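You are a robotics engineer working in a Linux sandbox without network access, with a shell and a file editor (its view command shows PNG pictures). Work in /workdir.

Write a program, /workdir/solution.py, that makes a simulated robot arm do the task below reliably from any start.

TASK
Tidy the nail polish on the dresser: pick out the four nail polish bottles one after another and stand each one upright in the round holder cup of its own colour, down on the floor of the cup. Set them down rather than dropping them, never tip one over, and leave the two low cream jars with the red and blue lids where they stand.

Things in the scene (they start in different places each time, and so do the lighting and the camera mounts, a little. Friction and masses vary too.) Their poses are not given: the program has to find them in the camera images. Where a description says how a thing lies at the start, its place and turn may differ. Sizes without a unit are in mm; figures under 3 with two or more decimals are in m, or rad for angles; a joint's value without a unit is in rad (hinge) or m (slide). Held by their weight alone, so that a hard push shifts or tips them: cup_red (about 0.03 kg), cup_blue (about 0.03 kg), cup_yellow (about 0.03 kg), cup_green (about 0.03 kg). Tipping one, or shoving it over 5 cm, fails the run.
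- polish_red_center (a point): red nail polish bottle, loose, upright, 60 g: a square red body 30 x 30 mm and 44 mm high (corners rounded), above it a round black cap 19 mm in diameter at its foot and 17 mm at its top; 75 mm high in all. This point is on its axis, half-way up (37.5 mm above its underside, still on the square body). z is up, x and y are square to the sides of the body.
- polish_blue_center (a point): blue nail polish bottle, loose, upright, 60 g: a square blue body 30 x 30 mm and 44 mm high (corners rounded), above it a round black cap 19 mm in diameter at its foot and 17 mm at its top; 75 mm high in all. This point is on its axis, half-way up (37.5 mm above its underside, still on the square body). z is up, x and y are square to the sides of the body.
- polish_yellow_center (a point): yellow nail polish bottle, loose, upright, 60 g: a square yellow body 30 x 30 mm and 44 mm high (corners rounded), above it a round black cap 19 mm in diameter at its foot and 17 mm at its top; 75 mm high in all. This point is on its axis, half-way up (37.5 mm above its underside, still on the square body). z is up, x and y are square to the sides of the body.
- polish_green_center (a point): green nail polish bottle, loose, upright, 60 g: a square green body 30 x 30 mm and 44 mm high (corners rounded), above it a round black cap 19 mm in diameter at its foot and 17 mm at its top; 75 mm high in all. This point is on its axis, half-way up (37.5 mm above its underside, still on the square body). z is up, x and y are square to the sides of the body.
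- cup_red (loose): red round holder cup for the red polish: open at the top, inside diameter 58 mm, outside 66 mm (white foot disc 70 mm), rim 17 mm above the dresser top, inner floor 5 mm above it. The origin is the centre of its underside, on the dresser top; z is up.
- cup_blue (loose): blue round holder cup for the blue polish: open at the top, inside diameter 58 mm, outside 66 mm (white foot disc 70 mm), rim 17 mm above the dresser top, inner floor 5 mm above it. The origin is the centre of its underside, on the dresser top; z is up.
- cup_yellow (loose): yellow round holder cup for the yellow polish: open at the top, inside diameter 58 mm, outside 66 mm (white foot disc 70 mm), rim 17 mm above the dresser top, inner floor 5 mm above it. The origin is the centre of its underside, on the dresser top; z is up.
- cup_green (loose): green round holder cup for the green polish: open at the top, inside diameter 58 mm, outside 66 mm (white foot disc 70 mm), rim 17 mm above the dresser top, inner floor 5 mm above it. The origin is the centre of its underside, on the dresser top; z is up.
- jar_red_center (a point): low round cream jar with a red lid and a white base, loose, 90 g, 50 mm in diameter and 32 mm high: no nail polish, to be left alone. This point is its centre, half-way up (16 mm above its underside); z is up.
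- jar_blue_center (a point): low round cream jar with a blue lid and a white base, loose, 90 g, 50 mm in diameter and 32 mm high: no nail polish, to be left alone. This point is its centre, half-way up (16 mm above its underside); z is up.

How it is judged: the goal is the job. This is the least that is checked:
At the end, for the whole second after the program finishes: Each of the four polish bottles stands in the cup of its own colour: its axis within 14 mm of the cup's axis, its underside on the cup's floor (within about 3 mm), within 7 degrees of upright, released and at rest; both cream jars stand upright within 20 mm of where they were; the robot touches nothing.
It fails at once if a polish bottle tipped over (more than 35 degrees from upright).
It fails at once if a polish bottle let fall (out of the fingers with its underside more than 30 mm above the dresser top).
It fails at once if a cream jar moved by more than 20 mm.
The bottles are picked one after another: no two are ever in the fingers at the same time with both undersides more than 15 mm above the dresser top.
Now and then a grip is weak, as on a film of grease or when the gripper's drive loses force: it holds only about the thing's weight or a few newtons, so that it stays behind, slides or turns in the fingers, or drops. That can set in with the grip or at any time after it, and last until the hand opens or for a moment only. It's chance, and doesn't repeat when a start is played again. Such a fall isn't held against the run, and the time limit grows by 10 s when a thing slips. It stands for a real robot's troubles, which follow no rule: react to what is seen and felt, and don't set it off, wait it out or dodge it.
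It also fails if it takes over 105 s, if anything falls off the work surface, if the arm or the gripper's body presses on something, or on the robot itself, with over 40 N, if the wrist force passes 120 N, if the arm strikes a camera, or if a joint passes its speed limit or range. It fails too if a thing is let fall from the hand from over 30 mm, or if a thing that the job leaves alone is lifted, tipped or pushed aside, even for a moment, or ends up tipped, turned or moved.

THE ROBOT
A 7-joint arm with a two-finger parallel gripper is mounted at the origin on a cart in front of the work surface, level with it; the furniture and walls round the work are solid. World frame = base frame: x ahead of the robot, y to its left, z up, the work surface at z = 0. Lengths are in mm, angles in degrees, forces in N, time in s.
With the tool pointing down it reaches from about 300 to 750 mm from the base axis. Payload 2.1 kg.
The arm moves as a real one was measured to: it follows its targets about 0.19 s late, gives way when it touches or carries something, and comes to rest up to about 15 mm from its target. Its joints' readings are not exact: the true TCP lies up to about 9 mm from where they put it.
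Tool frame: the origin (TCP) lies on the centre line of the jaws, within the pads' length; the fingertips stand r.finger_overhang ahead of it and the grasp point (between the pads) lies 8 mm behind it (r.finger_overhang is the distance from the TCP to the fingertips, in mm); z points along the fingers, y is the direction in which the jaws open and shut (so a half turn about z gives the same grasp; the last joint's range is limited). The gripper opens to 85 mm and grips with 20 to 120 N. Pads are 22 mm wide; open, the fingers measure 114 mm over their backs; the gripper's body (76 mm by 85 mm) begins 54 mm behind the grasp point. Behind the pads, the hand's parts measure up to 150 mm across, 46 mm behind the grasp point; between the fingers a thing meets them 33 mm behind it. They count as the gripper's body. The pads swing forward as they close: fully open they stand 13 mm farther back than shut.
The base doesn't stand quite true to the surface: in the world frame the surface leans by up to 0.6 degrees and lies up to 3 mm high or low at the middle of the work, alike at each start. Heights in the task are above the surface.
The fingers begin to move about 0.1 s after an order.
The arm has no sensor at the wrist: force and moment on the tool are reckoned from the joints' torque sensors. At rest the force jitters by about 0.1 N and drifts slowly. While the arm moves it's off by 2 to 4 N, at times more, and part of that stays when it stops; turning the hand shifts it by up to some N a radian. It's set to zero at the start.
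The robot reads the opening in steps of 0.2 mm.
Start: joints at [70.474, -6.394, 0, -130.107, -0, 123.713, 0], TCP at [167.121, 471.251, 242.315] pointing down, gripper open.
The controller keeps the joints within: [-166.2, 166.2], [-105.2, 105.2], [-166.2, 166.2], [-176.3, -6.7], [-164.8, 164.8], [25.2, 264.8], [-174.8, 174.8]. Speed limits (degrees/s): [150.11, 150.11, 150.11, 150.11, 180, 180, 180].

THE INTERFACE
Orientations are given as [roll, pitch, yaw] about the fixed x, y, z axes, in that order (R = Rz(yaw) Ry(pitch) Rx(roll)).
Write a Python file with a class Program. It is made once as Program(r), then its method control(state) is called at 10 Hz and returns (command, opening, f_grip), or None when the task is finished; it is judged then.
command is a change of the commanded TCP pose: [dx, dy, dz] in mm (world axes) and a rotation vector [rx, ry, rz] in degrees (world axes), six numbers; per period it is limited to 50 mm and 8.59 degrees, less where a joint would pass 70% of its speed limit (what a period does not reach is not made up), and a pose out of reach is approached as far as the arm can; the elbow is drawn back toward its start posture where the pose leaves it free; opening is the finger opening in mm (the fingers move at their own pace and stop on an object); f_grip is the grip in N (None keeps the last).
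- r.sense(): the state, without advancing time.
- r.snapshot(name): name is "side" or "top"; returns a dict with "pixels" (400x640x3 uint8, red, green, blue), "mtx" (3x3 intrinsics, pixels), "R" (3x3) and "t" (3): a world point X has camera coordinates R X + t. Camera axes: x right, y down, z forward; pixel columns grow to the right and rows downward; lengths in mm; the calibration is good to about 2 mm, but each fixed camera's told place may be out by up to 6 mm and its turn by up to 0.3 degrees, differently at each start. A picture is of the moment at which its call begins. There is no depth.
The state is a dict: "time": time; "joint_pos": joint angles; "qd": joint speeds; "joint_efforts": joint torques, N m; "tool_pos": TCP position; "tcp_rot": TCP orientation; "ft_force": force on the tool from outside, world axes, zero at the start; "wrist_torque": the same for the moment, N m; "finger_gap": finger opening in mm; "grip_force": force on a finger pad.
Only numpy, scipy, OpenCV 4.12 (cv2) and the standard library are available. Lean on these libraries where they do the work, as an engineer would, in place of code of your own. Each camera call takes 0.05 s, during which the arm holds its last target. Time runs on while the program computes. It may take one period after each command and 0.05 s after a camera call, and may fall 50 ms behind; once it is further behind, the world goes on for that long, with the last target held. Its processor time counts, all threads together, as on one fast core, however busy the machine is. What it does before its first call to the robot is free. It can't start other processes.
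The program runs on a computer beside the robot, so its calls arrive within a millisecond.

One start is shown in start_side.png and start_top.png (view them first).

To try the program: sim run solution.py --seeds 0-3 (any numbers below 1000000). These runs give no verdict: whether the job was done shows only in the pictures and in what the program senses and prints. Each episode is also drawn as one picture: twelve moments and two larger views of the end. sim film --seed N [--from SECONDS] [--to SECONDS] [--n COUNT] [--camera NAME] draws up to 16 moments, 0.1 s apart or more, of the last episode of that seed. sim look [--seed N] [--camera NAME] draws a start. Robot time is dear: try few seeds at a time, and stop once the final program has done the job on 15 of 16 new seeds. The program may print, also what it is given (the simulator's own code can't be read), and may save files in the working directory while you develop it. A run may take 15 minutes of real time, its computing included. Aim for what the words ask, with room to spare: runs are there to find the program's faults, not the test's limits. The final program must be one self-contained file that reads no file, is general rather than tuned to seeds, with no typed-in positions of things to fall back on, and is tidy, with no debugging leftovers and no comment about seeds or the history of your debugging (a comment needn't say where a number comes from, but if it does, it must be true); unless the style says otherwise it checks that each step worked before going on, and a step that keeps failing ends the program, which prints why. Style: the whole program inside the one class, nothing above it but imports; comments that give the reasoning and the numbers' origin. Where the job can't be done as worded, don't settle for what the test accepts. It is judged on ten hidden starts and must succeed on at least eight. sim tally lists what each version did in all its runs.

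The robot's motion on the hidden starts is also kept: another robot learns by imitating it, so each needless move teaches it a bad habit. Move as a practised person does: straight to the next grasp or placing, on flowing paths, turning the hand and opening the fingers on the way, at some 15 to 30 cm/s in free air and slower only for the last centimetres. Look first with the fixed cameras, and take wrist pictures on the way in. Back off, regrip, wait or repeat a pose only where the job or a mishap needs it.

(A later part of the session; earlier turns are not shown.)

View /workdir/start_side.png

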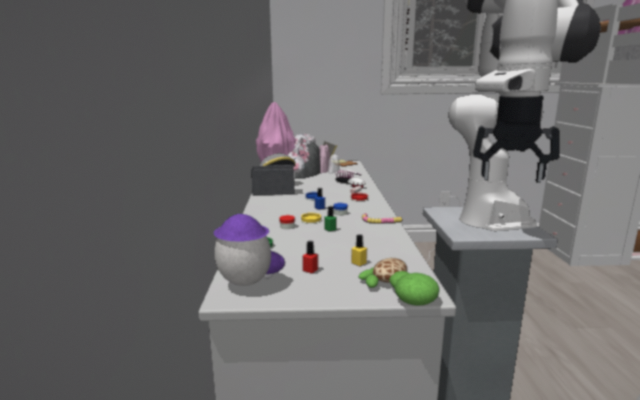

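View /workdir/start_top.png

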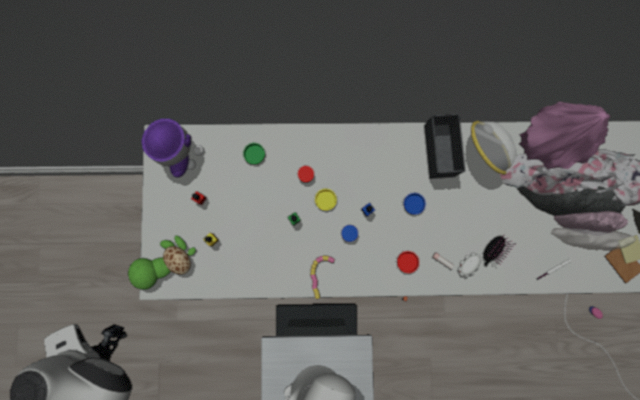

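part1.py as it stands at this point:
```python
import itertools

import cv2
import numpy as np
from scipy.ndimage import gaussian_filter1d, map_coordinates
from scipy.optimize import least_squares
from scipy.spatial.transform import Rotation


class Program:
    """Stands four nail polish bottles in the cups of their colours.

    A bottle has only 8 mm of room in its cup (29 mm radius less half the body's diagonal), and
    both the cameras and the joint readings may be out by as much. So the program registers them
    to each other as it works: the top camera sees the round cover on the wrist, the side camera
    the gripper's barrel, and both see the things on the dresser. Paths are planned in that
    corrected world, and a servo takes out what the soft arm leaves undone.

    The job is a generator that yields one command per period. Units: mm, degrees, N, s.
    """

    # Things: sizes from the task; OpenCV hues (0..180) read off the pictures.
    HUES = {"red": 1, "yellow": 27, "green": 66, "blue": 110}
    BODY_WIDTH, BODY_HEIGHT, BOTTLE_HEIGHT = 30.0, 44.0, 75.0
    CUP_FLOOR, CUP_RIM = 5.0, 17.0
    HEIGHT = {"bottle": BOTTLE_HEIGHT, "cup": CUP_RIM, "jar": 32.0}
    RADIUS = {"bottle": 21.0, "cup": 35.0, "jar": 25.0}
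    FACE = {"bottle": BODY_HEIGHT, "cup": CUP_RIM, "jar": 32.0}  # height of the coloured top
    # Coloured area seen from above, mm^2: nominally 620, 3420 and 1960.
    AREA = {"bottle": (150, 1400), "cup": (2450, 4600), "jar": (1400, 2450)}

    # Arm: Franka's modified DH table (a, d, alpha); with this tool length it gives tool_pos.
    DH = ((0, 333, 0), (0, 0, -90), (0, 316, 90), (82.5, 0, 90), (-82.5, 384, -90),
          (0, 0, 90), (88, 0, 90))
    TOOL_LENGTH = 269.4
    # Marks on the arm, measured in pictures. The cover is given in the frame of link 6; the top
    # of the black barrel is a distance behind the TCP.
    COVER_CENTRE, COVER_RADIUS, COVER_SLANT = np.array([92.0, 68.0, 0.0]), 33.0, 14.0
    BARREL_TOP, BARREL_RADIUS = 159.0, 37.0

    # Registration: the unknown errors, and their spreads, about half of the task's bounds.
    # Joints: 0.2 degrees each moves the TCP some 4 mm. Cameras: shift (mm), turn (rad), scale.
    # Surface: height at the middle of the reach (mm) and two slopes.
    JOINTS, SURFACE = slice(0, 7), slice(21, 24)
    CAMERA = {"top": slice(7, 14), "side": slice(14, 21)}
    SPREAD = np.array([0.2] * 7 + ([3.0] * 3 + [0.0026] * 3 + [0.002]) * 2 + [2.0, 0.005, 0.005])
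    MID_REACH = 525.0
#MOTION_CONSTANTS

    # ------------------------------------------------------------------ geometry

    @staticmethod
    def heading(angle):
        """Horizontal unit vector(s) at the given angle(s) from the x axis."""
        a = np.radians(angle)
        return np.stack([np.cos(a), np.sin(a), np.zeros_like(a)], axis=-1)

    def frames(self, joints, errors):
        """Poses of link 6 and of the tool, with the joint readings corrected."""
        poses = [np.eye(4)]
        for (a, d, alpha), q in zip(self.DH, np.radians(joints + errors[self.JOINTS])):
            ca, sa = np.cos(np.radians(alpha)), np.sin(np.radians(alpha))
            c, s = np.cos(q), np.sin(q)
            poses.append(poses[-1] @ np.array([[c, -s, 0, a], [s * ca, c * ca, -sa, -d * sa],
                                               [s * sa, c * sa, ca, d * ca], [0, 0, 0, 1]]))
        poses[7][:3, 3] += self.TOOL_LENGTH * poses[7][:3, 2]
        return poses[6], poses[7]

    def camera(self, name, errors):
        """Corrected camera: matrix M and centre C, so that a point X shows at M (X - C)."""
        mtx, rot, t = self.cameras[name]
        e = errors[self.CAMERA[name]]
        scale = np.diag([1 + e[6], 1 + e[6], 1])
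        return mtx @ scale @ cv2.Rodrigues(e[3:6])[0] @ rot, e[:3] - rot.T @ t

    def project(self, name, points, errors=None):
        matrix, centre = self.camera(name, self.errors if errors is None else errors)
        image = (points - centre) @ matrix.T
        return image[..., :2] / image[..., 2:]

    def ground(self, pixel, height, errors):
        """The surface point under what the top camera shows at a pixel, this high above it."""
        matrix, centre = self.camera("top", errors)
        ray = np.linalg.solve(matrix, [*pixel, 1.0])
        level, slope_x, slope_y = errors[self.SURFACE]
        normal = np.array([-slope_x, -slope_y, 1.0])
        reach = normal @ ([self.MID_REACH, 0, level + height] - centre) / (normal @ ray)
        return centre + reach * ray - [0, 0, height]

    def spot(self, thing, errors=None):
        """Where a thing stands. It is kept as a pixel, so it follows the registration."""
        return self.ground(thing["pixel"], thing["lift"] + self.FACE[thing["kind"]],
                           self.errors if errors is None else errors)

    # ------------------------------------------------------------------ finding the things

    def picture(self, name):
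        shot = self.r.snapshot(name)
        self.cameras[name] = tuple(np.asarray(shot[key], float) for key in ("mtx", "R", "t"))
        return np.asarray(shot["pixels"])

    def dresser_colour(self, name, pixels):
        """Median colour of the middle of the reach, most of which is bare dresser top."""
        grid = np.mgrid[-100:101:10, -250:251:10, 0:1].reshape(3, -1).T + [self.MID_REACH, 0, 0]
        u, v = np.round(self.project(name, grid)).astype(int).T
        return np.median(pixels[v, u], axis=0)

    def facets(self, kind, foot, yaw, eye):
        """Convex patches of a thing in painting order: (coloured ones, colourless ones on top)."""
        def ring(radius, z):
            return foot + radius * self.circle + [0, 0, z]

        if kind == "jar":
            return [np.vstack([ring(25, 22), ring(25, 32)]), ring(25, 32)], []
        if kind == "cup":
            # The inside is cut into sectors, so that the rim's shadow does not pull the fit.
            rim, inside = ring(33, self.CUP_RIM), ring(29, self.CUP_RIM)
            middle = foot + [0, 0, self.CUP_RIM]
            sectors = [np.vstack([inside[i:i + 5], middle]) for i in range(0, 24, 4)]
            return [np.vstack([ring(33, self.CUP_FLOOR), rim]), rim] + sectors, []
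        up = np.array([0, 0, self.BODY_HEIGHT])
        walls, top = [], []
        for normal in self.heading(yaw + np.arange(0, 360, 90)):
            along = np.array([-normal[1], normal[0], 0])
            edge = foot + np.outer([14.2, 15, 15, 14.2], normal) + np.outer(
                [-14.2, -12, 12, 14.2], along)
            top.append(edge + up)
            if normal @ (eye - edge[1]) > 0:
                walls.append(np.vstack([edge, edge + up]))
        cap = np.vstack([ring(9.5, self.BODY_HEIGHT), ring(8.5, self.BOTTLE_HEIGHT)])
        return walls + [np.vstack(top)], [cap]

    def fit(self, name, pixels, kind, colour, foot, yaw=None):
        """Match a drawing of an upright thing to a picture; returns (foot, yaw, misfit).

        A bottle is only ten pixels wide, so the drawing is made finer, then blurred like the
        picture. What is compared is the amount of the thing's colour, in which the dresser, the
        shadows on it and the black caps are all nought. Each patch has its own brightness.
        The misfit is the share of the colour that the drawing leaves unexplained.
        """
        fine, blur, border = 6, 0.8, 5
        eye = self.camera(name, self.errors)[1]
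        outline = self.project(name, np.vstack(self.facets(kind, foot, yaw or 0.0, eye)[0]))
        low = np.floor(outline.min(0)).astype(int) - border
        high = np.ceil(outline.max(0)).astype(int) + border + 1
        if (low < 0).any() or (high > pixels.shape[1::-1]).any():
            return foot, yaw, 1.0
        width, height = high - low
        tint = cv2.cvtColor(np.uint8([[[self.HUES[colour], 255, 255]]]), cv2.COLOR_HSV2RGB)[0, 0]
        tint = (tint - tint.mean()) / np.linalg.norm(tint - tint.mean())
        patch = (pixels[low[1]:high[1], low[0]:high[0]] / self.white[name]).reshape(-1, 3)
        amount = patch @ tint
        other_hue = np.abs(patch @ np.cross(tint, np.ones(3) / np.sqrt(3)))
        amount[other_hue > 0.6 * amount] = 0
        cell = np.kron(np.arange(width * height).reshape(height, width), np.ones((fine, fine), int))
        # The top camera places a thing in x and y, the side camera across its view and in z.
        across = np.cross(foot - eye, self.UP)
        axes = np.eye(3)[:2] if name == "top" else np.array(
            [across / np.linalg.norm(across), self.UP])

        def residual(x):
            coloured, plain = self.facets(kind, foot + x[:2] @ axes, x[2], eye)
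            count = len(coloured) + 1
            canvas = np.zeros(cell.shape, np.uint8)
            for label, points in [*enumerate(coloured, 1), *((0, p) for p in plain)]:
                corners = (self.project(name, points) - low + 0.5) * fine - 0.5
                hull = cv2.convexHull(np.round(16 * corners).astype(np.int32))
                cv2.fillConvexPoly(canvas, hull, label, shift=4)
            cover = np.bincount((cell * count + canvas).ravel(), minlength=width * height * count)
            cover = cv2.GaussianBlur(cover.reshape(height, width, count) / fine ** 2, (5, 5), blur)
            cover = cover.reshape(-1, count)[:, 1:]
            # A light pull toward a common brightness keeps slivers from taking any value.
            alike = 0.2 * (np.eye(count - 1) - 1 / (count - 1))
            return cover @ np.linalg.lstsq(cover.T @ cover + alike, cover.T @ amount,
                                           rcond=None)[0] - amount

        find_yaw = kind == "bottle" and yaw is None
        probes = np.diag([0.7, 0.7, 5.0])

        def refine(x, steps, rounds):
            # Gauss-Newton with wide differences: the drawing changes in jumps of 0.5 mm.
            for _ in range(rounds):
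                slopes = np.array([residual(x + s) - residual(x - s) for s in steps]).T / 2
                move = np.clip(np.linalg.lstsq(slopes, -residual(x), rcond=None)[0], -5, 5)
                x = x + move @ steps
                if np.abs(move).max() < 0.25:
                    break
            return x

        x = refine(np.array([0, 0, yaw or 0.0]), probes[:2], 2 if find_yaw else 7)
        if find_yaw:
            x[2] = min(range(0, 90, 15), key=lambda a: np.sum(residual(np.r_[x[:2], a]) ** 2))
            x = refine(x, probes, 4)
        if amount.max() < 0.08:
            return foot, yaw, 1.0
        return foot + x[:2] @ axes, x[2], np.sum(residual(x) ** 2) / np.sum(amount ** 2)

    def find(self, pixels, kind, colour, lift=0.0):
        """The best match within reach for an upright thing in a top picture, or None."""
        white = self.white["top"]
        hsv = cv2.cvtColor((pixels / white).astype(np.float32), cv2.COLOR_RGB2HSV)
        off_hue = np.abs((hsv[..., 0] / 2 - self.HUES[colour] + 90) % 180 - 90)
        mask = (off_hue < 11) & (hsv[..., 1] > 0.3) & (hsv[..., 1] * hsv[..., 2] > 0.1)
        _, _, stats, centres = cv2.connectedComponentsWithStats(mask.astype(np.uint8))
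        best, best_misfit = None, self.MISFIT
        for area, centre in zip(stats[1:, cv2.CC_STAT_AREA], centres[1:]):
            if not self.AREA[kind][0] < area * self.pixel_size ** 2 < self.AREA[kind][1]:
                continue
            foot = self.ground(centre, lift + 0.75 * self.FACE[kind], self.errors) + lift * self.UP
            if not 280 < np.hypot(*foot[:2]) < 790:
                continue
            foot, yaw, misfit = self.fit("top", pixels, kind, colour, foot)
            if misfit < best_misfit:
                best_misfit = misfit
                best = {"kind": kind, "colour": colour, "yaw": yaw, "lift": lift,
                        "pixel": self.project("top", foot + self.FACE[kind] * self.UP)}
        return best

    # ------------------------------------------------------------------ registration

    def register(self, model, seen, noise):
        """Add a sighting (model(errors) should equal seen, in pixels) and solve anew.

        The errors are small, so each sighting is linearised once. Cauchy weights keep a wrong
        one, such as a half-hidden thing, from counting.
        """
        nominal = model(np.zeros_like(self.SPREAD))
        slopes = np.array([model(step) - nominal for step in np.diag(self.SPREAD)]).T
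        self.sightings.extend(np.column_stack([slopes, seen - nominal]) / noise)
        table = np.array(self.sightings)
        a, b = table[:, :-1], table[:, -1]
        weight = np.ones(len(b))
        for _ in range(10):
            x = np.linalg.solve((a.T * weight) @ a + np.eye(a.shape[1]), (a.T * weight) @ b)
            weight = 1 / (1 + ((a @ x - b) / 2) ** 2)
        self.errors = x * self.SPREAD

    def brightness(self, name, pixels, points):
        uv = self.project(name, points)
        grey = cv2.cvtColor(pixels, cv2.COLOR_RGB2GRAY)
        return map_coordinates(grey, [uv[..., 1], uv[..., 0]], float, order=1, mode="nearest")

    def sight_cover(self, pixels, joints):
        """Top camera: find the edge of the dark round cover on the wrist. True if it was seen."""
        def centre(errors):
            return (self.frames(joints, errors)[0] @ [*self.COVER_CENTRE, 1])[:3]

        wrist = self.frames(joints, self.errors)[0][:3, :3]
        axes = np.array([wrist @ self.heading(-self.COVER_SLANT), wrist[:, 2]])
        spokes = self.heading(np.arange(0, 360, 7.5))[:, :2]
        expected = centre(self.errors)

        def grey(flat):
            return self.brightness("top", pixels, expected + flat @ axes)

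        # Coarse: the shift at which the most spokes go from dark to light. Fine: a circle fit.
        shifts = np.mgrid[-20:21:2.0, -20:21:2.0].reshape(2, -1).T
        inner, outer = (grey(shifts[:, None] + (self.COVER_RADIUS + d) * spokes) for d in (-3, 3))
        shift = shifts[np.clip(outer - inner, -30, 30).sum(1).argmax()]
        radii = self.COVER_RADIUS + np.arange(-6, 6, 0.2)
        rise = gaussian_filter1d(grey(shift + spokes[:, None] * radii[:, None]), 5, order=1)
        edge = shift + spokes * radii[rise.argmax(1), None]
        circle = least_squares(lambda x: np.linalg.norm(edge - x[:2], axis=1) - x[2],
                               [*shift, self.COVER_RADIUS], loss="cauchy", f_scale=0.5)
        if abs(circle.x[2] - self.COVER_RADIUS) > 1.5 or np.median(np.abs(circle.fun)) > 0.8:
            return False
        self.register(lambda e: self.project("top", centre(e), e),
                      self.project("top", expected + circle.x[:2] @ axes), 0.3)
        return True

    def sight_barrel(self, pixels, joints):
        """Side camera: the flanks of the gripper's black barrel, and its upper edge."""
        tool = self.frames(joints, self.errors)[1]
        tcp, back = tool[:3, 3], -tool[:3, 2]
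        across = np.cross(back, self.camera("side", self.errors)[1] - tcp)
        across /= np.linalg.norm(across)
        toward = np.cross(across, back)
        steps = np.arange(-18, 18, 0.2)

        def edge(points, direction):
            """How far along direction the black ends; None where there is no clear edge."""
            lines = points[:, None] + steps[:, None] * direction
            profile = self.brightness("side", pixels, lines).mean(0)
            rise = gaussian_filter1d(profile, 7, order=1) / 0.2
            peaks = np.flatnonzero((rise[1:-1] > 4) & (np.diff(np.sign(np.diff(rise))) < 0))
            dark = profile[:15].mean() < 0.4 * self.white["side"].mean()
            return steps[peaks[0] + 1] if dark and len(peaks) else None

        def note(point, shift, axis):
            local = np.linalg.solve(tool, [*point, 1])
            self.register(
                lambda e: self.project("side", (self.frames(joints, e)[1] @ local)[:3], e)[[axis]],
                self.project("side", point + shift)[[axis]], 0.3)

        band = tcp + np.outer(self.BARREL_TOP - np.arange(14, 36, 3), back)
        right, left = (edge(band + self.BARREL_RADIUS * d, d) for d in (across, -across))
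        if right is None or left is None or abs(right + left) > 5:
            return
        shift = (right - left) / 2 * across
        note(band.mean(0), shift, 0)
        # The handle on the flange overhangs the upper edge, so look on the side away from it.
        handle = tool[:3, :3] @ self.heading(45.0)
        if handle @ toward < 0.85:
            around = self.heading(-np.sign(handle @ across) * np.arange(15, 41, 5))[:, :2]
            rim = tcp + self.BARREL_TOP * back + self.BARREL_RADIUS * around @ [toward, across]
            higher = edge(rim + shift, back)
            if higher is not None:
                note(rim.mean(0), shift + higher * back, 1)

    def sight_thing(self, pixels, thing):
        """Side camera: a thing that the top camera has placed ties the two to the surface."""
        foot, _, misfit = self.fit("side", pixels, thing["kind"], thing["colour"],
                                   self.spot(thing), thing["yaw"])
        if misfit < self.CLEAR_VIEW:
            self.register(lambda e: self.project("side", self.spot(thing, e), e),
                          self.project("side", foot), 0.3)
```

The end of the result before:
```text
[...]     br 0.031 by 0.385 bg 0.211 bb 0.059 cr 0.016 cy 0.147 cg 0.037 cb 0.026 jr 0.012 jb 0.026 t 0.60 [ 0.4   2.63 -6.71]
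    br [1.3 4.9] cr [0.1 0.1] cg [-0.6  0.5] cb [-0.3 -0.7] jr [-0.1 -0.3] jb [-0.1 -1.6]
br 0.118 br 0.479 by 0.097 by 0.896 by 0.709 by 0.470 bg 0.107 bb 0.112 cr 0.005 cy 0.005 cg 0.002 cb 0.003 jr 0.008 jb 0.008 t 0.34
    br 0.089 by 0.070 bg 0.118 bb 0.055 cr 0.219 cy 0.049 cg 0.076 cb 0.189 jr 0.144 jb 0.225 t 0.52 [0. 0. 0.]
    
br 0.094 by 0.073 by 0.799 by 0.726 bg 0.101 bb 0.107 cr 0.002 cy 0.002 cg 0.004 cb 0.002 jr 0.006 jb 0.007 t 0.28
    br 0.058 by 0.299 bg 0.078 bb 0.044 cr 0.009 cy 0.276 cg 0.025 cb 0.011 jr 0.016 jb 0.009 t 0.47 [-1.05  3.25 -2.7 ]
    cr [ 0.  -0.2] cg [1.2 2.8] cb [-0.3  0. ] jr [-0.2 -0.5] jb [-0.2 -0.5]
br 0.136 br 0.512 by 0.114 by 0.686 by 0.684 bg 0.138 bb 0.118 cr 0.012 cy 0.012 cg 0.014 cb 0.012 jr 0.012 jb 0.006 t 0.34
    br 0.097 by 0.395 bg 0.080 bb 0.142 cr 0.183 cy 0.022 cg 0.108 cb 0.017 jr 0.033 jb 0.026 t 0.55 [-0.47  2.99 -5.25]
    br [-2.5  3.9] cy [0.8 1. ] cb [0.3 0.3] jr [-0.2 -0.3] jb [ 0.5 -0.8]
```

```bash
cd /workdir; cat > t2.py <<'E'
import pickle,glob,time,numpy as np,cv2
src=open('part1.py').read().replace("        if amount.max() < 0.08:","        V.append((kind,name,amount.reshape(height,width),(residual(x)+amount).reshape(height,width),x[2]))\n        if amount.max() < 0.08:")
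V=[];exec(src)
class P(Program):
    UP=np.array([0,0,1.]);MISFIT=.3;CLEAR_VIEW=.04
for f in sorted(glob.glob('d/p*.pkl'))[4:8:3]:
    d=pickle.load(open(f,'rb'));p=P();p.cameras={};p.errors=np.zeros(24);p.sightings=[];p.circle=p.heading(np.arange(0,361,15))
    class R: snapshot=lambda n:d[n][0]
    p.r=R;im={n:p.picture(n) for n in('top','side')};p.white={n:p.dresser_colour(n,im[n]) for n in im};p.pixel_size=2.9
    T=[p.find(im['top'],'bottle',c) for c in ('red','green','blue')]
    for x in T:p.sight_thing(im['side'],x)
I=[np.vstack([cv2.resize(np.clip(a/v[2].max()*230,0,255),(150,150),interpolation=0) for a in v[2:4]]) for v in V]
cv2.imwrite('z.png',np.hstack(I));print([v[4] for v in V])
E
python3 t2.py
```

View /workdir/z.png

```text
[np.float64(48.53491179867783), np.float64(3.0124223535559684), np.float64(11.754449128472325), np.float64(48.53491179867783), np.float64(3.0124223535559684), np.float64(11.754449128472325), np.float64(32.74314123590121), np.float64(12.67712929874225), np.float64(48.37735978751349), np.float64(32.74314123590121), np.float64(12.67712929874225), np.float64(48.37735978751349)]
[ WARN:0@0.617] global loadsave.cpp:1063 imwrite_ Unsupported depth image for selected encoder is fallbacked to CV_8U.
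```

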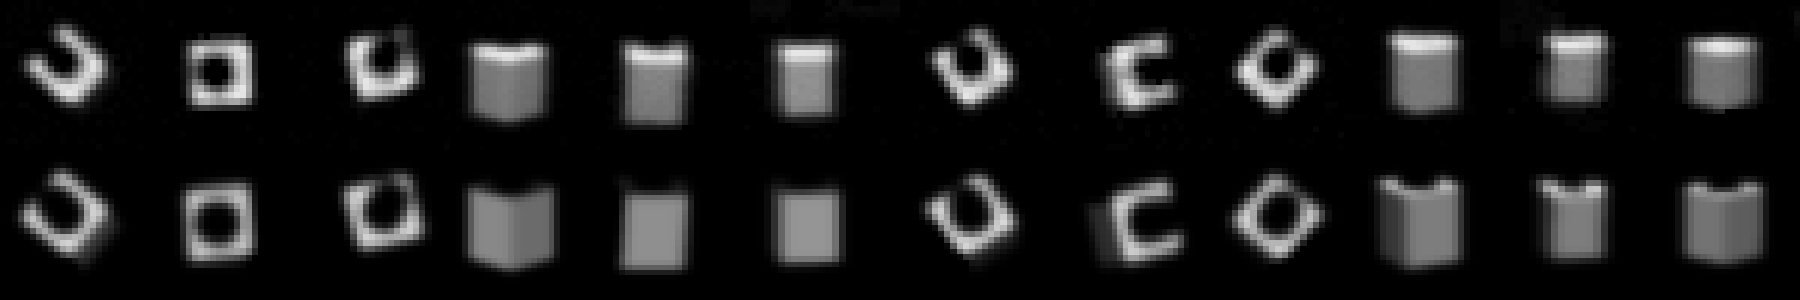

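```bash
cd /workdir; python3 - <<'E'
s=open('part1.py').read()
a=s.index("        up = np.array([0, 0, self.BODY_HEIGHT])");b=s.index("        return walls + [np.vstack(top)], [cap]")
s=s[:a]+'''        half, corner, shoulder, taper, cap_radius = self.SHAPE
        walls, top = [], []
        for normal in self.heading(yaw + np.arange(0, 360, 90)):
            along = np.array([-normal[1], normal[0], 0])
            edge = (np.outer(half - corner * np.array([0.3, 0, 0, 0.3]), normal)
                    + np.outer((half - corner * np.array([0.3, 1, 1, 0.3])) * [-1, -1, 1, 1], along))
            upper = foot + edge + shoulder * self.UP
            top += [upper, foot + taper * edge + self.BODY_HEIGHT * self.UP]
            if normal @ (eye - upper[1]) > 0:
                walls.append(np.vstack([foot + edge, upper]))
        cap = np.vstack([ring(cap_radius, self.BODY_HEIGHT),
                         ring(cap_radius - 1, self.BOTTLE_HEIGHT)])
'''+s[b:]
open('part1.py','w').write(s)
E
cat > t3.py <<'E'
import pickle,glob,numpy as np
from scipy.optimize import minimize
from multiprocessing import Pool
exec(open('part1.py').read().replace("6, 0.8, 5","6, self.BL, 5"))
class P(Program):
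    UP=np.array([0,0,1.]);MISFIT=.3;CLEAR_VIEW=.04;SHAPE=[14,4,40,.8,8.5];BL=.8
S=[]
for f in sorted(glob.glob('d/p*.pkl'))[:8]:
    d=pickle.load(open(f,'rb'));p=P();p.cameras={};p.errors=np.zeros(24);p.sightings=[];p.circle=p.heading(np.arange(0,361,15))
    class R: snapshot=lambda n:d[n][0]
    p.r=R;im={n:p.picture(n) for n in('top','side')};p.white={n:p.dresser_colour(n,im[n]) for n in im};p.pixel_size=2.9
    for c in p.HUES:
        t=p.find(im['top'],'bottle',c);S.append((p,'top',im['top'],'bottle',c,p.spot(t),t['yaw']))
        o=p.fit('side',im['side'],'bottle',c,p.spot(t),t['yaw'])
        if o[2]<.06:S.append((p,'side',im['side'],'bottle',c,o[0],t['yaw']))
def one(a):
    i,x=a;P.SHAPE=x[:5];P.BL=x[5];return S[i][0].fit(*S[i][1:])[2]
with Pool(4) as pool:
    F=lambda x:np.array(pool.map(one,[(i,x) for i in range(len(S))]))
    x=np.array([14,4,40,.8,8.5,.8])
    o=minimize(lambda x:F(x).mean(),x,method='Nelder-Mead',options=dict(maxfev=150,initial_simplex=np.vstack([x,x+np.diag([-1,2,-3,-.15,1,-.1])])))
    print(o.x,o.fun,[(s[1][0],round(float(v),3)) for s,v in zip(S,F(o.x))])
E
time OMP_NUM_THREADS=1 python3 t3.py
```

```text
[13.34733002  2.3194384  36.86581605  0.59100809  8.27227571  0.89798765] 0.02081086901156942 [('t', 0.032), ('s', 0.021), ('t', 0.042), ('t', 0.049), ('t', 0.014), ('s', 0.012), ('t', 0.03), ('s', 0.005), ('t', 0.036), ('s', 0.01), ('t', 0.015), ('t', 0.013), ('s', 0.007), ('t', 0.011), ('s', 0.015), ('t', 0.014), ('s', 0.006), ('t', 0.018), ('s', 0.009), ('t', 0.013), ('t', 0.031), ('t', 0.054), ('s', 0.007), ('t', 0.077), ('s', 0.009), ('t', 0.078), ('t', 0.012), ('s', 0.008), ('t', 0.013), ('s', 0.012), ('t', 0.018), ('s', 0.006), ('t', 0.014), ('s', 0.007), ('t', 0.02), ('s', 0.016), ('t', 0.014), ('t', 0.034), ('t', 0.031), ('s', 0.02), ('t', 0.034), ('s', 0.026), ('t', 0.017), ('s', 0.004), ('t', 0.035), ('s', 0.006), ('t', 0.029), ('s', 0.047), ('t', 0.017), ('s', 0.015), ('t', 0.01), ('s', 0.008), ('t', 0.022), ('s', 0.015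), ('t', 0.013), ('s', 0.016)]

real	0m20.424s
user	1m1.080s
sys	0m0.594s
```

```bash
cd /workdir; for g in 1.5 2.2; do sed "s|^exec(.*|exec(open('part1.py').read().replace('6, 0.8, 5','6, self.BL, 5').replace('self.white[name]).reshape(-1, 3)','self.white[name]).reshape(-1, 3)**$g').replace('< 0.08','< 0.01'))|" t3.py > t3g.py; OMP_NUM_THREADS=1 python3 t3g.py; done
```

```text
[13.6833041   2.1742085  38.81294021  0.60702878  8.89171135  0.86834004] 0.025751561952457803 [('t', 0.044), ('s', 0.029), ('t', 0.055), ('t', 0.072), ('t', 0.018), ('s', 0.016), ('t', 0.046), ('s', 0.006), ('t', 0.053), ('s', 0.006), ('t', 0.025), ('t', 0.009), ('s', 0.005), ('t', 0.008), ('s', 0.019), ('t', 0.01), ('s', 0.008), ('t', 0.017), ('s', 0.008), ('t', 0.015), ('t', 0.052), ('t', 0.08), ('s', 0.006), ('t', 0.129), ('s', 0.008), ('t', 0.127), ('t', 0.007), ('s', 0.005), ('t', 0.008), ('s', 0.01), ('t', 0.019), ('s', 0.006), ('t', 0.008), ('s', 0.008), ('t', 0.031), ('s', 0.021), ('t', 0.01), ('t', 0.052), ('s', 0.046), ('t', 0.043), ('s', 0.024), ('t', 0.034), ('s', 0.041), ('t', 0.012), ('s', 0.003), ('t', 0.036), ('s', 0.005), ('t', 0.03), ('s', 0.044), ('t', 0.014), ('s', 0.007), ('t', 0.009), ('s', 0.009), ('t', 0.02), ('s', 0.013), ('t', 0.011), ('s', 0.011)]
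[13.81655347  1.63920902 40.62372278  0.75783091  9.57636773  0.83988702] 0.03998089904728569 [('t', 0.074), ('s', 0.051), ('t', 0.089), ('t', 0.121), ('t', 0.027), ('s', 0.032), ('t', 0.077), ('s', 0.016), ('t', 0.078), ('s', 0.01), ('t', 0.036), ('t', 0.01), ('s', 0.013), ('t', 0.011), ('s', 0.028), ('t', 0.018), ('s', 0.023), ('t', 0.028), ('s', 0.024), ('t', 0.028), ('t', 0.091), ('t', 0.125), ('s', 0.015), ('t', 0.199), ('s', 0.012), ('t', 0.192), ('t', 0.008), ('s', 0.006), ('t', 0.01), ('s', 0.01), ('t', 0.019), ('s', 0.012), ('t', 0.012), ('s', 0.012), ('t', 0.06), ('t', 0.013), ('t', 0.088), ('s', 0.052), ('t', 0.074), ('s', 0.034), ('t', 0.048), ('t', 0.014), ('s', 0.005), ('t', 0.052), ('s', 0.009), ('t', 0.041), ('t', 0.021), ('s', 0.005), ('t', 0.011), ('s', 0.016), ('t', 0.031), ('s', 0.031), ('t', 0.021), ('s', 0.016)]
```

```bash
cd /workdir; cat > consts.txt <<'E'

    # The bottle as it looks, fitted to pictures: half width, corner radius, height at which the
    # shoulder begins, width of the top as a share of the body's, cap radius.
    SHAPE = (13.4, 2.3, 37.0, 0.6, 8.3)
    # Misfits: the right thing leaves under 0.1 and clutter over 0.3; a side view is trusted
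    # only where next to nothing is hidden.
    MISFIT, CLEAR_VIEW = 0.2, 0.035

    # The hand meets a thing 33 + 8 mm behind the TCP, so over a 75 mm bottle the TCP can go down
    # to 34 mm. The pads then hold the square body and stay well above the cup's rim.
    GRASP_HEIGHT = 36.0
    OPENING, GRIP = 58.0, 40.0  # 14 mm to spare on each side of the body
    CLEAR_HEIGHT = 115.0  # empty hand: fingertips 24 mm above a bottle that stands in a cup
    SPEED, ACCELERATION, TURN_RATE = 270.0, 600.0, 45.0
    PERIOD = 0.1
    LAG = 0.3  # from giving a target to reading it back, measured
    TRIES = 4
    UP = np.array([0.0, 0.0, 1.0])

    class Failure(Exception):
        """The job cannot go on."""

    def __init__(self, r):
        cv2.setNumThreads(1)
        self.r = r
        self.circle = self.heading(np.arange(0, 361, 15))
        self.cameras, self.white, self.sightings = {}, {}, []
        self.errors = np.zeros_like(self.SPREAD)
        self.bottles, self.cups, self.jars = {}, {}, {}
        self.pixel_size = self.clutter_distance = self.wall_x = None
        self.state = self.commanded = self.commanded_turn = None
        self.reference = self.yaw = None
        self.history = []
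        self.trim, self.tilt_trim = np.zeros(3), np.zeros(3)
        self.opening = self.OPENING
        self.steps = self.job()

    def control(self, state):
        self.state = state
        try:
            return next(self.steps, None)
        except self.Failure as why:
            print(f"Stopped: {why}")
            return None
E
cat > part2.txt <<'E'

    def sight_hand(self, name):
        """Take a picture, register the hand in it, and return it."""
        joints = np.asarray(self.r.sense()["joint_pos"])
        pixels = self.picture(name)
        (self.sight_cover if name == "top" else self.sight_barrel)(pixels, joints)
        return pixels

    # ------------------------------------------------------------------ the first look

    def things(self):
        return [*self.bottles.values(), *self.cups.values(), *self.jars.values()]

    def survey(self):
        """Find everything while the arm is still out of the way."""
        top, side = self.picture("top"), self.picture("side")
        self.white = {"top": self.dresser_colour("top", top),
                      "side": self.dresser_colour("side", side)}
        self.pixel_size = self.camera("top", self.errors)[1][2] / self.cameras["top"][0][0, 0]
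        for kind, found, colours in (("bottle", self.bottles, self.HUES),
                                     ("cup", self.cups, self.HUES),
                                     ("jar", self.jars, ("red", "blue"))):
            for colour in colours:
                found[colour] = (self.find(top, kind, colour)
                                 or self.find(self.picture("top"), kind, colour))
                if found[colour] is None:
                    raise self.Failure(f"cannot find the {colour} {kind}")
        self.sight_barrel(side, np.asarray(self.state["joint_pos"]))
        for thing in self.things():
            self.sight_thing(side, thing)
        self.map_clutter(top)

    def map_clutter(self, pixels):
        """Distances to the other bulky things on the dresser, and its back edge at the wall."""
        shade = pixels / self.white["top"]
        bare = ((np.ptp(shade, axis=2) < 0.1) & (shade.mean(2) > 0.85)).astype(np.uint8)
        outline = max(cv2.findContours(bare, cv2.RETR_EXTERNAL, cv2.CHAIN_APPROX_SIMPLE)[0],
                      key=cv2.contourArea)
        hull = cv2.convexHull(outline)
        self.wall_x = max(self.ground(corner, 0, self.errors)[0] for corner in hull[:, 0])
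        # Clutter is coloured, or darker than a shadow. What is under 35 mm wide lies flat.
        clutter = cv2.fillConvexPoly(np.zeros_like(bare), hull, 1) * (
            (np.ptp(shade, axis=2) > 0.12) | (shade.mean(2) < 0.35))
        for thing in self.things():
            cv2.circle(clutter, np.round(thing["pixel"]).astype(int).tolist(),
                       round((self.RADIUS[thing["kind"]] + 8) / self.pixel_size), 0, -1)
        kernel = cv2.getStructuringElement(cv2.MORPH_ELLIPSE, (int(35 / self.pixel_size) | 1,) * 2)
        clutter = cv2.morphologyEx(cv2.morphologyEx(clutter, cv2.MORPH_CLOSE, kernel),
                                   cv2.MORPH_OPEN, kernel)
        self.clutter_distance = self.pixel_size * (
            cv2.distanceTransform(1 - clutter, cv2.DIST_L2, 5)
            - cv2.distanceTransform(clutter, cv2.DIST_L2, 5))

    # ------------------------------------------------------------------ planning

    def crowding(self, tcp, yaw):
        """By how many mm the hand comes too near to the clutter or the wall, for each pose.

        A part of the hand that the top camera would see against bare dresser is free, however
        tall the clutter. The parts: the bottle's foot, both knuckles and the flange's handle.
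        """
        jaw = 70 * self.heading(yaw - 90.0)
        parts = np.array([tcp - self.GRASP_HEIGHT * self.UP, tcp + jaw + 54 * self.UP,
                          tcp - jaw + 54 * self.UP,
                          tcp + 70 * self.heading(yaw - 45.0) + 170 * self.UP])
        uv = self.project("top", parts)
        room = map_coordinates(self.clutter_distance, [uv[..., 1], uv[..., 0]], order=1,
                               mode="nearest")
        return np.maximum(np.maximum(35 - room, parts[..., 0] + 20 - self.wall_x), 0).max(0)

    def choose_yaws(self, colour):
        """Hand yaws for picking (square to the body) and placing: the least turn that has room."""
        bottle = self.bottles[colour]
        neighbours = [self.spot(b) for b in self.bottles.values() if b is not bottle]
        neighbours = np.array(neighbours + [self.spot(jar) for jar in self.jars.values()])

        def awkward(foot, yaw):
            last_joint = np.degrees(np.arctan2(foot[1], foot[0])) - yaw
            fingers = foot + np.outer([-50, 50], self.heading(yaw - 90.0))
            nearest = np.linalg.norm(fingers[:, None] - neighbours, axis=2).min()
            return (8 * self.crowding(foot + self.GRASP_HEIGHT * self.UP, yaw)
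                    + 8 * max(0, 48 - nearest) + 100 * max(0, abs(last_joint) - 155))

        source, target = self.spot(bottle), self.spot(self.cups[colour])
        options = []
        for pick in bottle["yaw"] + np.arange(-270, 271, 90):
            cost = abs(pick - self.yaw) + awkward(source, pick)
            options += [(cost + 1.2 * abs(turn) + awkward(target, pick + turn), pick, pick + turn)
                        for turn in range(-90, 91, 15)]
        return min(options)[1:]

    def next_colour(self, colours):
        """First bottle of the order that has the least travel with an empty hand."""
        ends = {c: (self.spot(self.bottles[c]), self.spot(self.cups[c])) for c in colours}

        def travel(order):
            starts = [self.reference] + [ends[c][1] for c in order]
            return sum(np.hypot(*(ends[c][0] - start)[:2]) for c, start in zip(order, starts))

        return min(itertools.permutations(colours), key=travel)[0]

    def arch(self, goal, top, upright, rounding, bow=0.0):
        """Points of a path from the reference up, across at height top, and down to the goal.

        It is vertical below the two heights in upright, its two corners are rounded over the
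        horizontal lengths in rounding, and its middle is bowed sideways.
        """
        start = self.reference
        line = (goal - start) * [1, 1, 0]
        length = max(np.linalg.norm(line), 1e-6)
        first, last = np.array(rounding) / max(length, sum(rounding))
        leave, enter = max(start[2], upright[0]), max(goal[2], upright[1])
        top = max(top, leave, enter)
        u = np.linspace(0, 1, 25)
        share = np.r_[0 * u, first * u ** 2, first + (1 - first - last) * u,
                      1 - last * (1 - u) ** 2, 1 + 0 * u]
        z = np.r_[start[2] + (leave - start[2]) * u, top + (leave - top) * (1 - u) ** 2,
                  top + 0 * u, top + (enter - top) * u ** 2, enter + (goal[2] - enter) * u]
        points = start + np.outer(share, line) + np.outer(
            4 * bow * share * (1 - share), np.cross(self.UP, line) / length)
        points[:, 2] = z
        return points[np.r_[True, np.linalg.norm(np.diff(points, axis=0), axis=1) > 1e-3]]

    def route(self, goal, yaw, carried=None):
        """The shortest arch to the goal that keeps clear of everything."""
        floor = goal[2] - self.GRASP_HEIGHT - (self.CUP_FLOOR if carried else 0)
        if carried:
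            # A bottle is carried low, as one that must not fall over: just over the cups' rims,
            # and over a jar or another bottle only where there is no short way round.
            level = floor + self.GRASP_HEIGHT
            tops, upright = level + np.array([36, 52, 100]), level + np.array([20, 24])
            roundings = list(itertools.product((35, 110), repeat=2))
            others = [t for t in self.things()
                      if t is not carried and t is not self.cups[carried["colour"]]]
            feet = np.array([self.spot(t) for t in others])
            wide = np.array([self.RADIUS[t["kind"]] + self.RADIUS["bottle"] + 16 for t in others])
            tall = feet[:, 2] + [t["lift"] + self.HEIGHT[t["kind"]] + 15 for t in others]
        else:
            # The open fingers move sideways only once they are level with the narrow cap's top.
            tops, upright, roundings = [floor + self.CLEAR_HEIGHT], [floor + 80] * 2, [(50, 50)]
            if self.reference[2] > tops[0] + 20:
                return self.arch(goal, tops[0], upright, (0, 1000))

        def cost(points):
            strides = np.linalg.norm(np.gradient(points, axis=0), axis=1)
            yaws = self.yaw + (yaw - self.yaw) * np.cumsum(strides) / strides.sum()
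            price = 1 + 0.1 * self.crowding(points, yaws)
            if carried:
                underside = points[:, 2] - self.GRASP_HEIGHT
                inside = wide - np.linalg.norm(points[:, None, :2] - feet[:, :2], axis=2)
                clash = np.minimum(inside, tall - underside[:, None]).clip(0).sum(1)
                price += 2 * clash + 0.2 * (inside > 0).any(1) + 0.003 * (underside - floor)
            return price @ strides

        bows = (0, -20, 20, -45, 45, -75, 75)
        return min((self.arch(goal, top, upright, rounding, bow)
                    for top, rounding, bow in itertools.product(tops, roundings, bows)), key=cost)

    def timetable(self, points, turn, end_speed):
        """When to be at each point: full speed, less in bends and over the last 25 mm."""
        legs = np.diff(points, axis=0)
        strides = np.linalg.norm(legs, axis=1)
        bend = np.linalg.norm(np.diff(legs / strides[:, None], axis=0), axis=1)
        radius = (strides[1:] + strides[:-1]) / 2 / np.maximum(bend, 1e-6)
        speed = np.r_[0, np.minimum(self.SPEED, np.sqrt(self.ACCELERATION * radius)), 0]
        near_end = np.r_[np.cumsum(strides[::-1])[::-1], 0] < 25
        speed[near_end] = np.minimum(speed[near_end], end_speed)
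        gain = 2 * self.ACCELERATION * strides
        for i in range(len(strides)):
            speed[i + 1] = min(speed[i + 1], np.sqrt(speed[i] ** 2 + gain[i]))
        for i in reversed(range(len(strides))):
            speed[i] = min(speed[i], np.sqrt(speed[i + 1] ** 2 + gain[i]))
        times = np.r_[0, np.cumsum(2 * strides / (speed[1:] + speed[:-1]))]
        return times * max(1.0, abs(turn) / self.TURN_RATE / times[-1])

    # ------------------------------------------------------------------ moving

    def tool(self):
        """The corrected pose of the tool now."""
        return self.frames(np.asarray(self.state["joint_pos"]), self.errors)[1]

    def tracking_error(self):
        """How far the arm is from where it was sent a lag ago, a little lateness apart."""
        history = np.array(self.history[-12:])
        before, due, after = np.array([
            np.interp(self.state["time"] - self.LAG + np.array([-0.1, 0, 0.1]), history[:, 0], c)
            for c in history[:, 1:].T]).T
        error, stride = due - self.state["tool_pos"], (after - before) / 2
        return error - stride * np.clip(error @ stride / (stride @ stride + 1e-9), -1, 1)

    def step(self, position, yaw, trim=(1, 1, 1)):
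        """The command for one period toward a pose in the corrected world.

        Friction leaves the soft arm some mm and a degree off its target; integrators trim that
        out. trim switches them off along the axes in which the hand may be touching something.
        """
        tool = self.tool()
        self.reference, self.yaw = np.array(position), yaw
        as_read = position + (self.state["tool_pos"] - tool[:3, 3])
        self.history.append([self.r.sense()["time"], *as_read])
        self.trim = np.clip(self.trim + 0.2 * self.tracking_error().clip(-8, 8) * trim, -25, 25)
        if any(trim):
            self.tilt_trim = np.clip(self.tilt_trim + 0.12 * np.cross(self.UP, tool[:3, 2]),
                                     -0.05, 0.05)
        shift = as_read + self.trim - self.commanded
        shift *= min(1.0, 45 / max(np.linalg.norm(shift), 1e-9))
        attitude = (Rotation.from_rotvec(self.tilt_trim)
                    * Rotation.from_euler("xyz", [180, 0, yaw], degrees=True))
        turn = (attitude * self.commanded_turn.inv()).as_rotvec(degrees=True)
        turn *= min(1.0, 8.5 / max(np.linalg.norm(turn), 1e-9))
        self.commanded = self.commanded + shift
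        self.commanded_turn = Rotation.from_rotvec(turn, degrees=True) * self.commanded_turn
        return [*shift, *turn], self.opening, self.GRIP

    def move(self, points):
        """Follow a path in free air."""
        times = self.timetable(points, 0, self.SPEED)
        for clock in np.arange(self.PERIOD, times[-1] + self.LAG, self.PERIOD):
            yield self.step([np.interp(clock, times, c) for c in points.T], self.yaw)

    def approach(self, goal, yaw, gate, tolerance, carried=None):
        """Travel to goal(), which is asked anew as the pictures taken on the way correct it.

        The hand passes the height gate above the goal only when it is on its line within the
        tolerance. False if it never gets there, or if the carried bottle slips.
        """
        planned, first_yaw = goal(), self.yaw
        points = self.route(planned, yaw, carried)
        times = self.timetable(points, yaw - first_yaw, 45.0 if carried else 80.0)
        gone, to_go = (np.linalg.norm(points[:, :2] - points[i, :2], axis=1) for i in (0, -1))
        leaves, arrives = times[np.argmax(gone > 0.5)], times[np.argmax(to_go < 0.5)]
        arrives = max(arrives, times[-1] / 2)
        at_gate = times[points[:, 2] >= planned[2] + gate][-1]
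        # Pictures are taken as the hand slows down, where their 0.05 s hardly shows.
        pictures = [(arrives - 0.3, "top"), (arrives - 0.1, "side")]
        clock = waited = 0.0
        while clock < times[-1]:
            if carried and not self.holding():
                return False
            if pictures and clock >= pictures[0][0]:
                self.sight_hand(pictures.pop(0)[1])
            if (clock <= at_gate < clock + self.PERIOD
                    and np.hypot(*self.tracking_error()[:2]) > tolerance):
                clock, waited = at_gate, waited + self.PERIOD
                if waited > 3:
                    return False
            else:
                clock += self.PERIOD
            u = np.clip((clock - leaves) / max(arrives - leaves, self.PERIOD), 0, 1)
            u = (u + u * u * (3 - 2 * u)) / 2
            position = np.array([np.interp(clock, times, c) for c in points.T])
            yield self.step(position + u * (goal() - planned), first_yaw + u * (yaw - first_yaw))
        return True

    # ------------------------------------------------------------------ the job

    def holding(self):
        """Whether the pads press on the square body."""
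        return abs(self.state["finger_gap"] - self.BODY_WIDTH) < 5 and self.state["grip_force"] > 8

    def grasp(self, bottle, yaw):
        """Go to a bottle and close on it. True if it is held."""
        def goal():
            return self.spot(bottle) + (bottle["lift"] + self.GRASP_HEIGHT) * self.UP

        self.opening = self.OPENING
        if not (yield from self.approach(goal, yaw, gate=22, tolerance=6)):
            return False
        for _ in range(15):
            miss = goal() - self.tool()[:3, 3]
            if np.hypot(*miss[:2]) < 2.5 and abs(miss[2]) < 8:
                break
            yield self.step(goal(), yaw)
        self.opening = 0.0
        for period in range(12):
            yield self.step(goal(), yaw, trim=(period < 2,) * 3)
            if self.holding():
                self.sight_hand("top")
                self.sight_hand("side")
                return True
        return False

    def touch_down(self, depth):
        """Creep down until the bottle is borne from below. False if it never is."""
        lowest = self.reference[2] - depth
        free = self.state["ft_force"][2]
        while self.state["ft_force"][2] - free < 3.0:
            if self.reference[2] < lowest:
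                return False
            yield self.step(self.reference - 1.5 * self.UP, self.yaw, trim=(1, 1, 0))
        return True

    def release(self):
        self.opening = self.OPENING
        for _ in range(15):
            yield self.step(self.reference, self.yaw, trim=(0, 0, 0))
            if self.state["finger_gap"] > self.BODY_WIDTH + 8:
                return
        raise self.Failure("the fingers do not open")

    def transfer(self, colour):
        bottle, cup = self.bottles[colour], self.cups[colour]
        pick_yaw, place_yaw = self.choose_yaws(colour)
        if not (yield from self.grasp(bottle, pick_yaw)):
            return False
        grasp_joints = np.array(self.state["joint_pos"])

        def goal():
            # The jaws centre the bottle between them; along the pads it stays where it stood.
            held = np.linalg.solve(self.frames(grasp_joints, self.errors)[1],
                                   [*(self.spot(bottle) + bottle["lift"] * self.UP), 1])
            return (self.spot(cup) + (self.CUP_FLOOR + held[2]) * self.UP
                    - held[0] * self.heading(place_yaw))

        if not (yield from self.approach(goal, place_yaw, gate=17, tolerance=3, carried=bottle)):
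            return False
        ok = yield from self.touch_down(20)
        print(colour, ok, self.state["time"], (self.tool()[:3, 3] - goal()).round(1))
        yield from self.release()
        bottle.update(lift=self.CUP_FLOOR, pixel=self.project("top", self.spot(cup) + 49 * self.UP))
        return True

    def job(self):
        self.commanded = np.array(self.state["tool_pos"])
        self.commanded_turn = Rotation.from_euler("xyz", self.state["tcp_rot"], degrees=True)
        self.survey()
        self.reference, self.yaw = self.tool()[:3, 3], self.state["tcp_rot"][2]
        left = list(self.HUES)
        while left:
            colour = self.next_colour(left)
            left.remove(colour)
            if not (yield from self.transfer(colour)):
                print("MISHAP", colour, self.state["time"])
                for _ in range(8):
                    yield self.step(self.reference, self.yaw)
                yield from self.release()
        yield from self.move(self.arch(np.array([200., 400, 200]), 200, (80, 200), (100, 0)))
        self.picture("top"); self.picture("side")
E
python3 - <<'E'
s=open('part1.py').read().replace('#MOTION_CONSTANTS\n',open('consts.txt').read()).replace('6, 0.8, 5','6, 0.9, 5')+open('part2.txt').read()
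open('solution.py','w').write(s)
E
cat > wrap.txt <<'E'

import pickle, time as _t
Base=Program
class Program(Base):
    def __init__(s,r):
        Base.__init__(s,r); s.L=[]; s.I=[]
    def picture(s,n):
        st=s.r.sense(); p=Base.picture(s,n); s.I.append((n,st,p,s.errors.copy())); return p
    def survey(s):
        Base.survey(s); s.T0=[dict(t) for t in s.things()]
    def control(s,st):
        o=Base.control(s,st)
        g=s.steps;names=[]
        while g is not None and g.gi_frame is not None: names.append(g.gi_code.co_name); g=g.gi_yieldfrom
        s.L.append((st,s.reference,s.yaw,s.tool()[:3,3],s.trim.copy(),s.opening,'/'.join(names[1:])))
        if o is None:
            tag='%04d'%(abs(s.cameras['top'][2].sum())*1000%10000); print('log',tag)
            pickle.dump(dict(L=s.L,I=s.I,T0=s.T0,T=s.things(),cameras=s.cameras,white=s.white,errors=s.errors,sightings=s.sightings,pixel_size=s.pixel_size,clutter_distance=s.clutter_distance,wall_x=s.wall_x),open('d/r%s.pkl'%tag,'wb'))
        return o
E
cat > tr.py <<'E'
import pickle,sys,numpy as np
np.set_printoptions(precision=1,suppress=True,linewidth=220,floatmode='fixed')
d=pickle.load(open('d/r%s.pkl'%sys.argv[1],'rb'))
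for st,ref,yaw,tcp,trim,o,n in d['L']:
    if float(sys.argv[2])<=st['time']<=float(sys.argv[3]):print('%.2f'%st['time'],ref,'%.0f'%yaw,'e',tcp-ref,'tr',trim,'F',st['ft_force'],'%d %.1f %.1f'%(o,st['finger_gap'],st['grip_force']),n[-14:])
E
cat solution.py wrap.txt > dev.py; sim run dev.py --seeds 0-1
```

```text
seed 0: ran (30.23 s, 0.33 s of it while the program computed)
  peaks (forces smoothed over 0.04 s; joint_speed as a share of its limit): {'wrist_N': 7.82, 'joint_speed': 0.32}
  printed:
    green True 6.4333 [-0.9  0.5  1.7]
    blue True 13.4333 [-3.7  1.2  2.1]
    yellow True 20.2333 [0.2 0.1 0.7]
    red True 26.1333 [-3.1 -1.5  1.9]
    log 0752
seed 1: ran (33.23 s, 0.43 s of it while the program computed)
  peaks (forces smoothed over 0.04 s; joint_speed as a share of its limit): {'wrist_N': 32.5, 'joint_speed': 0.6}
  printed:
    blue True 6.6333 [2.4 0.3 1.5]
    red True 12.6333 [ 0.7 -1.   0.9]
    green True 21.8333 [ 1.4 -0.4 -5.9]
    MISHAP yellow 27.3333
    log 9631
seed 0 drawn, picture: /workdir/pics/film_16_0.png
seed 1 drawn, picture: /workdir/pics/film_16_1.png
2 run
```

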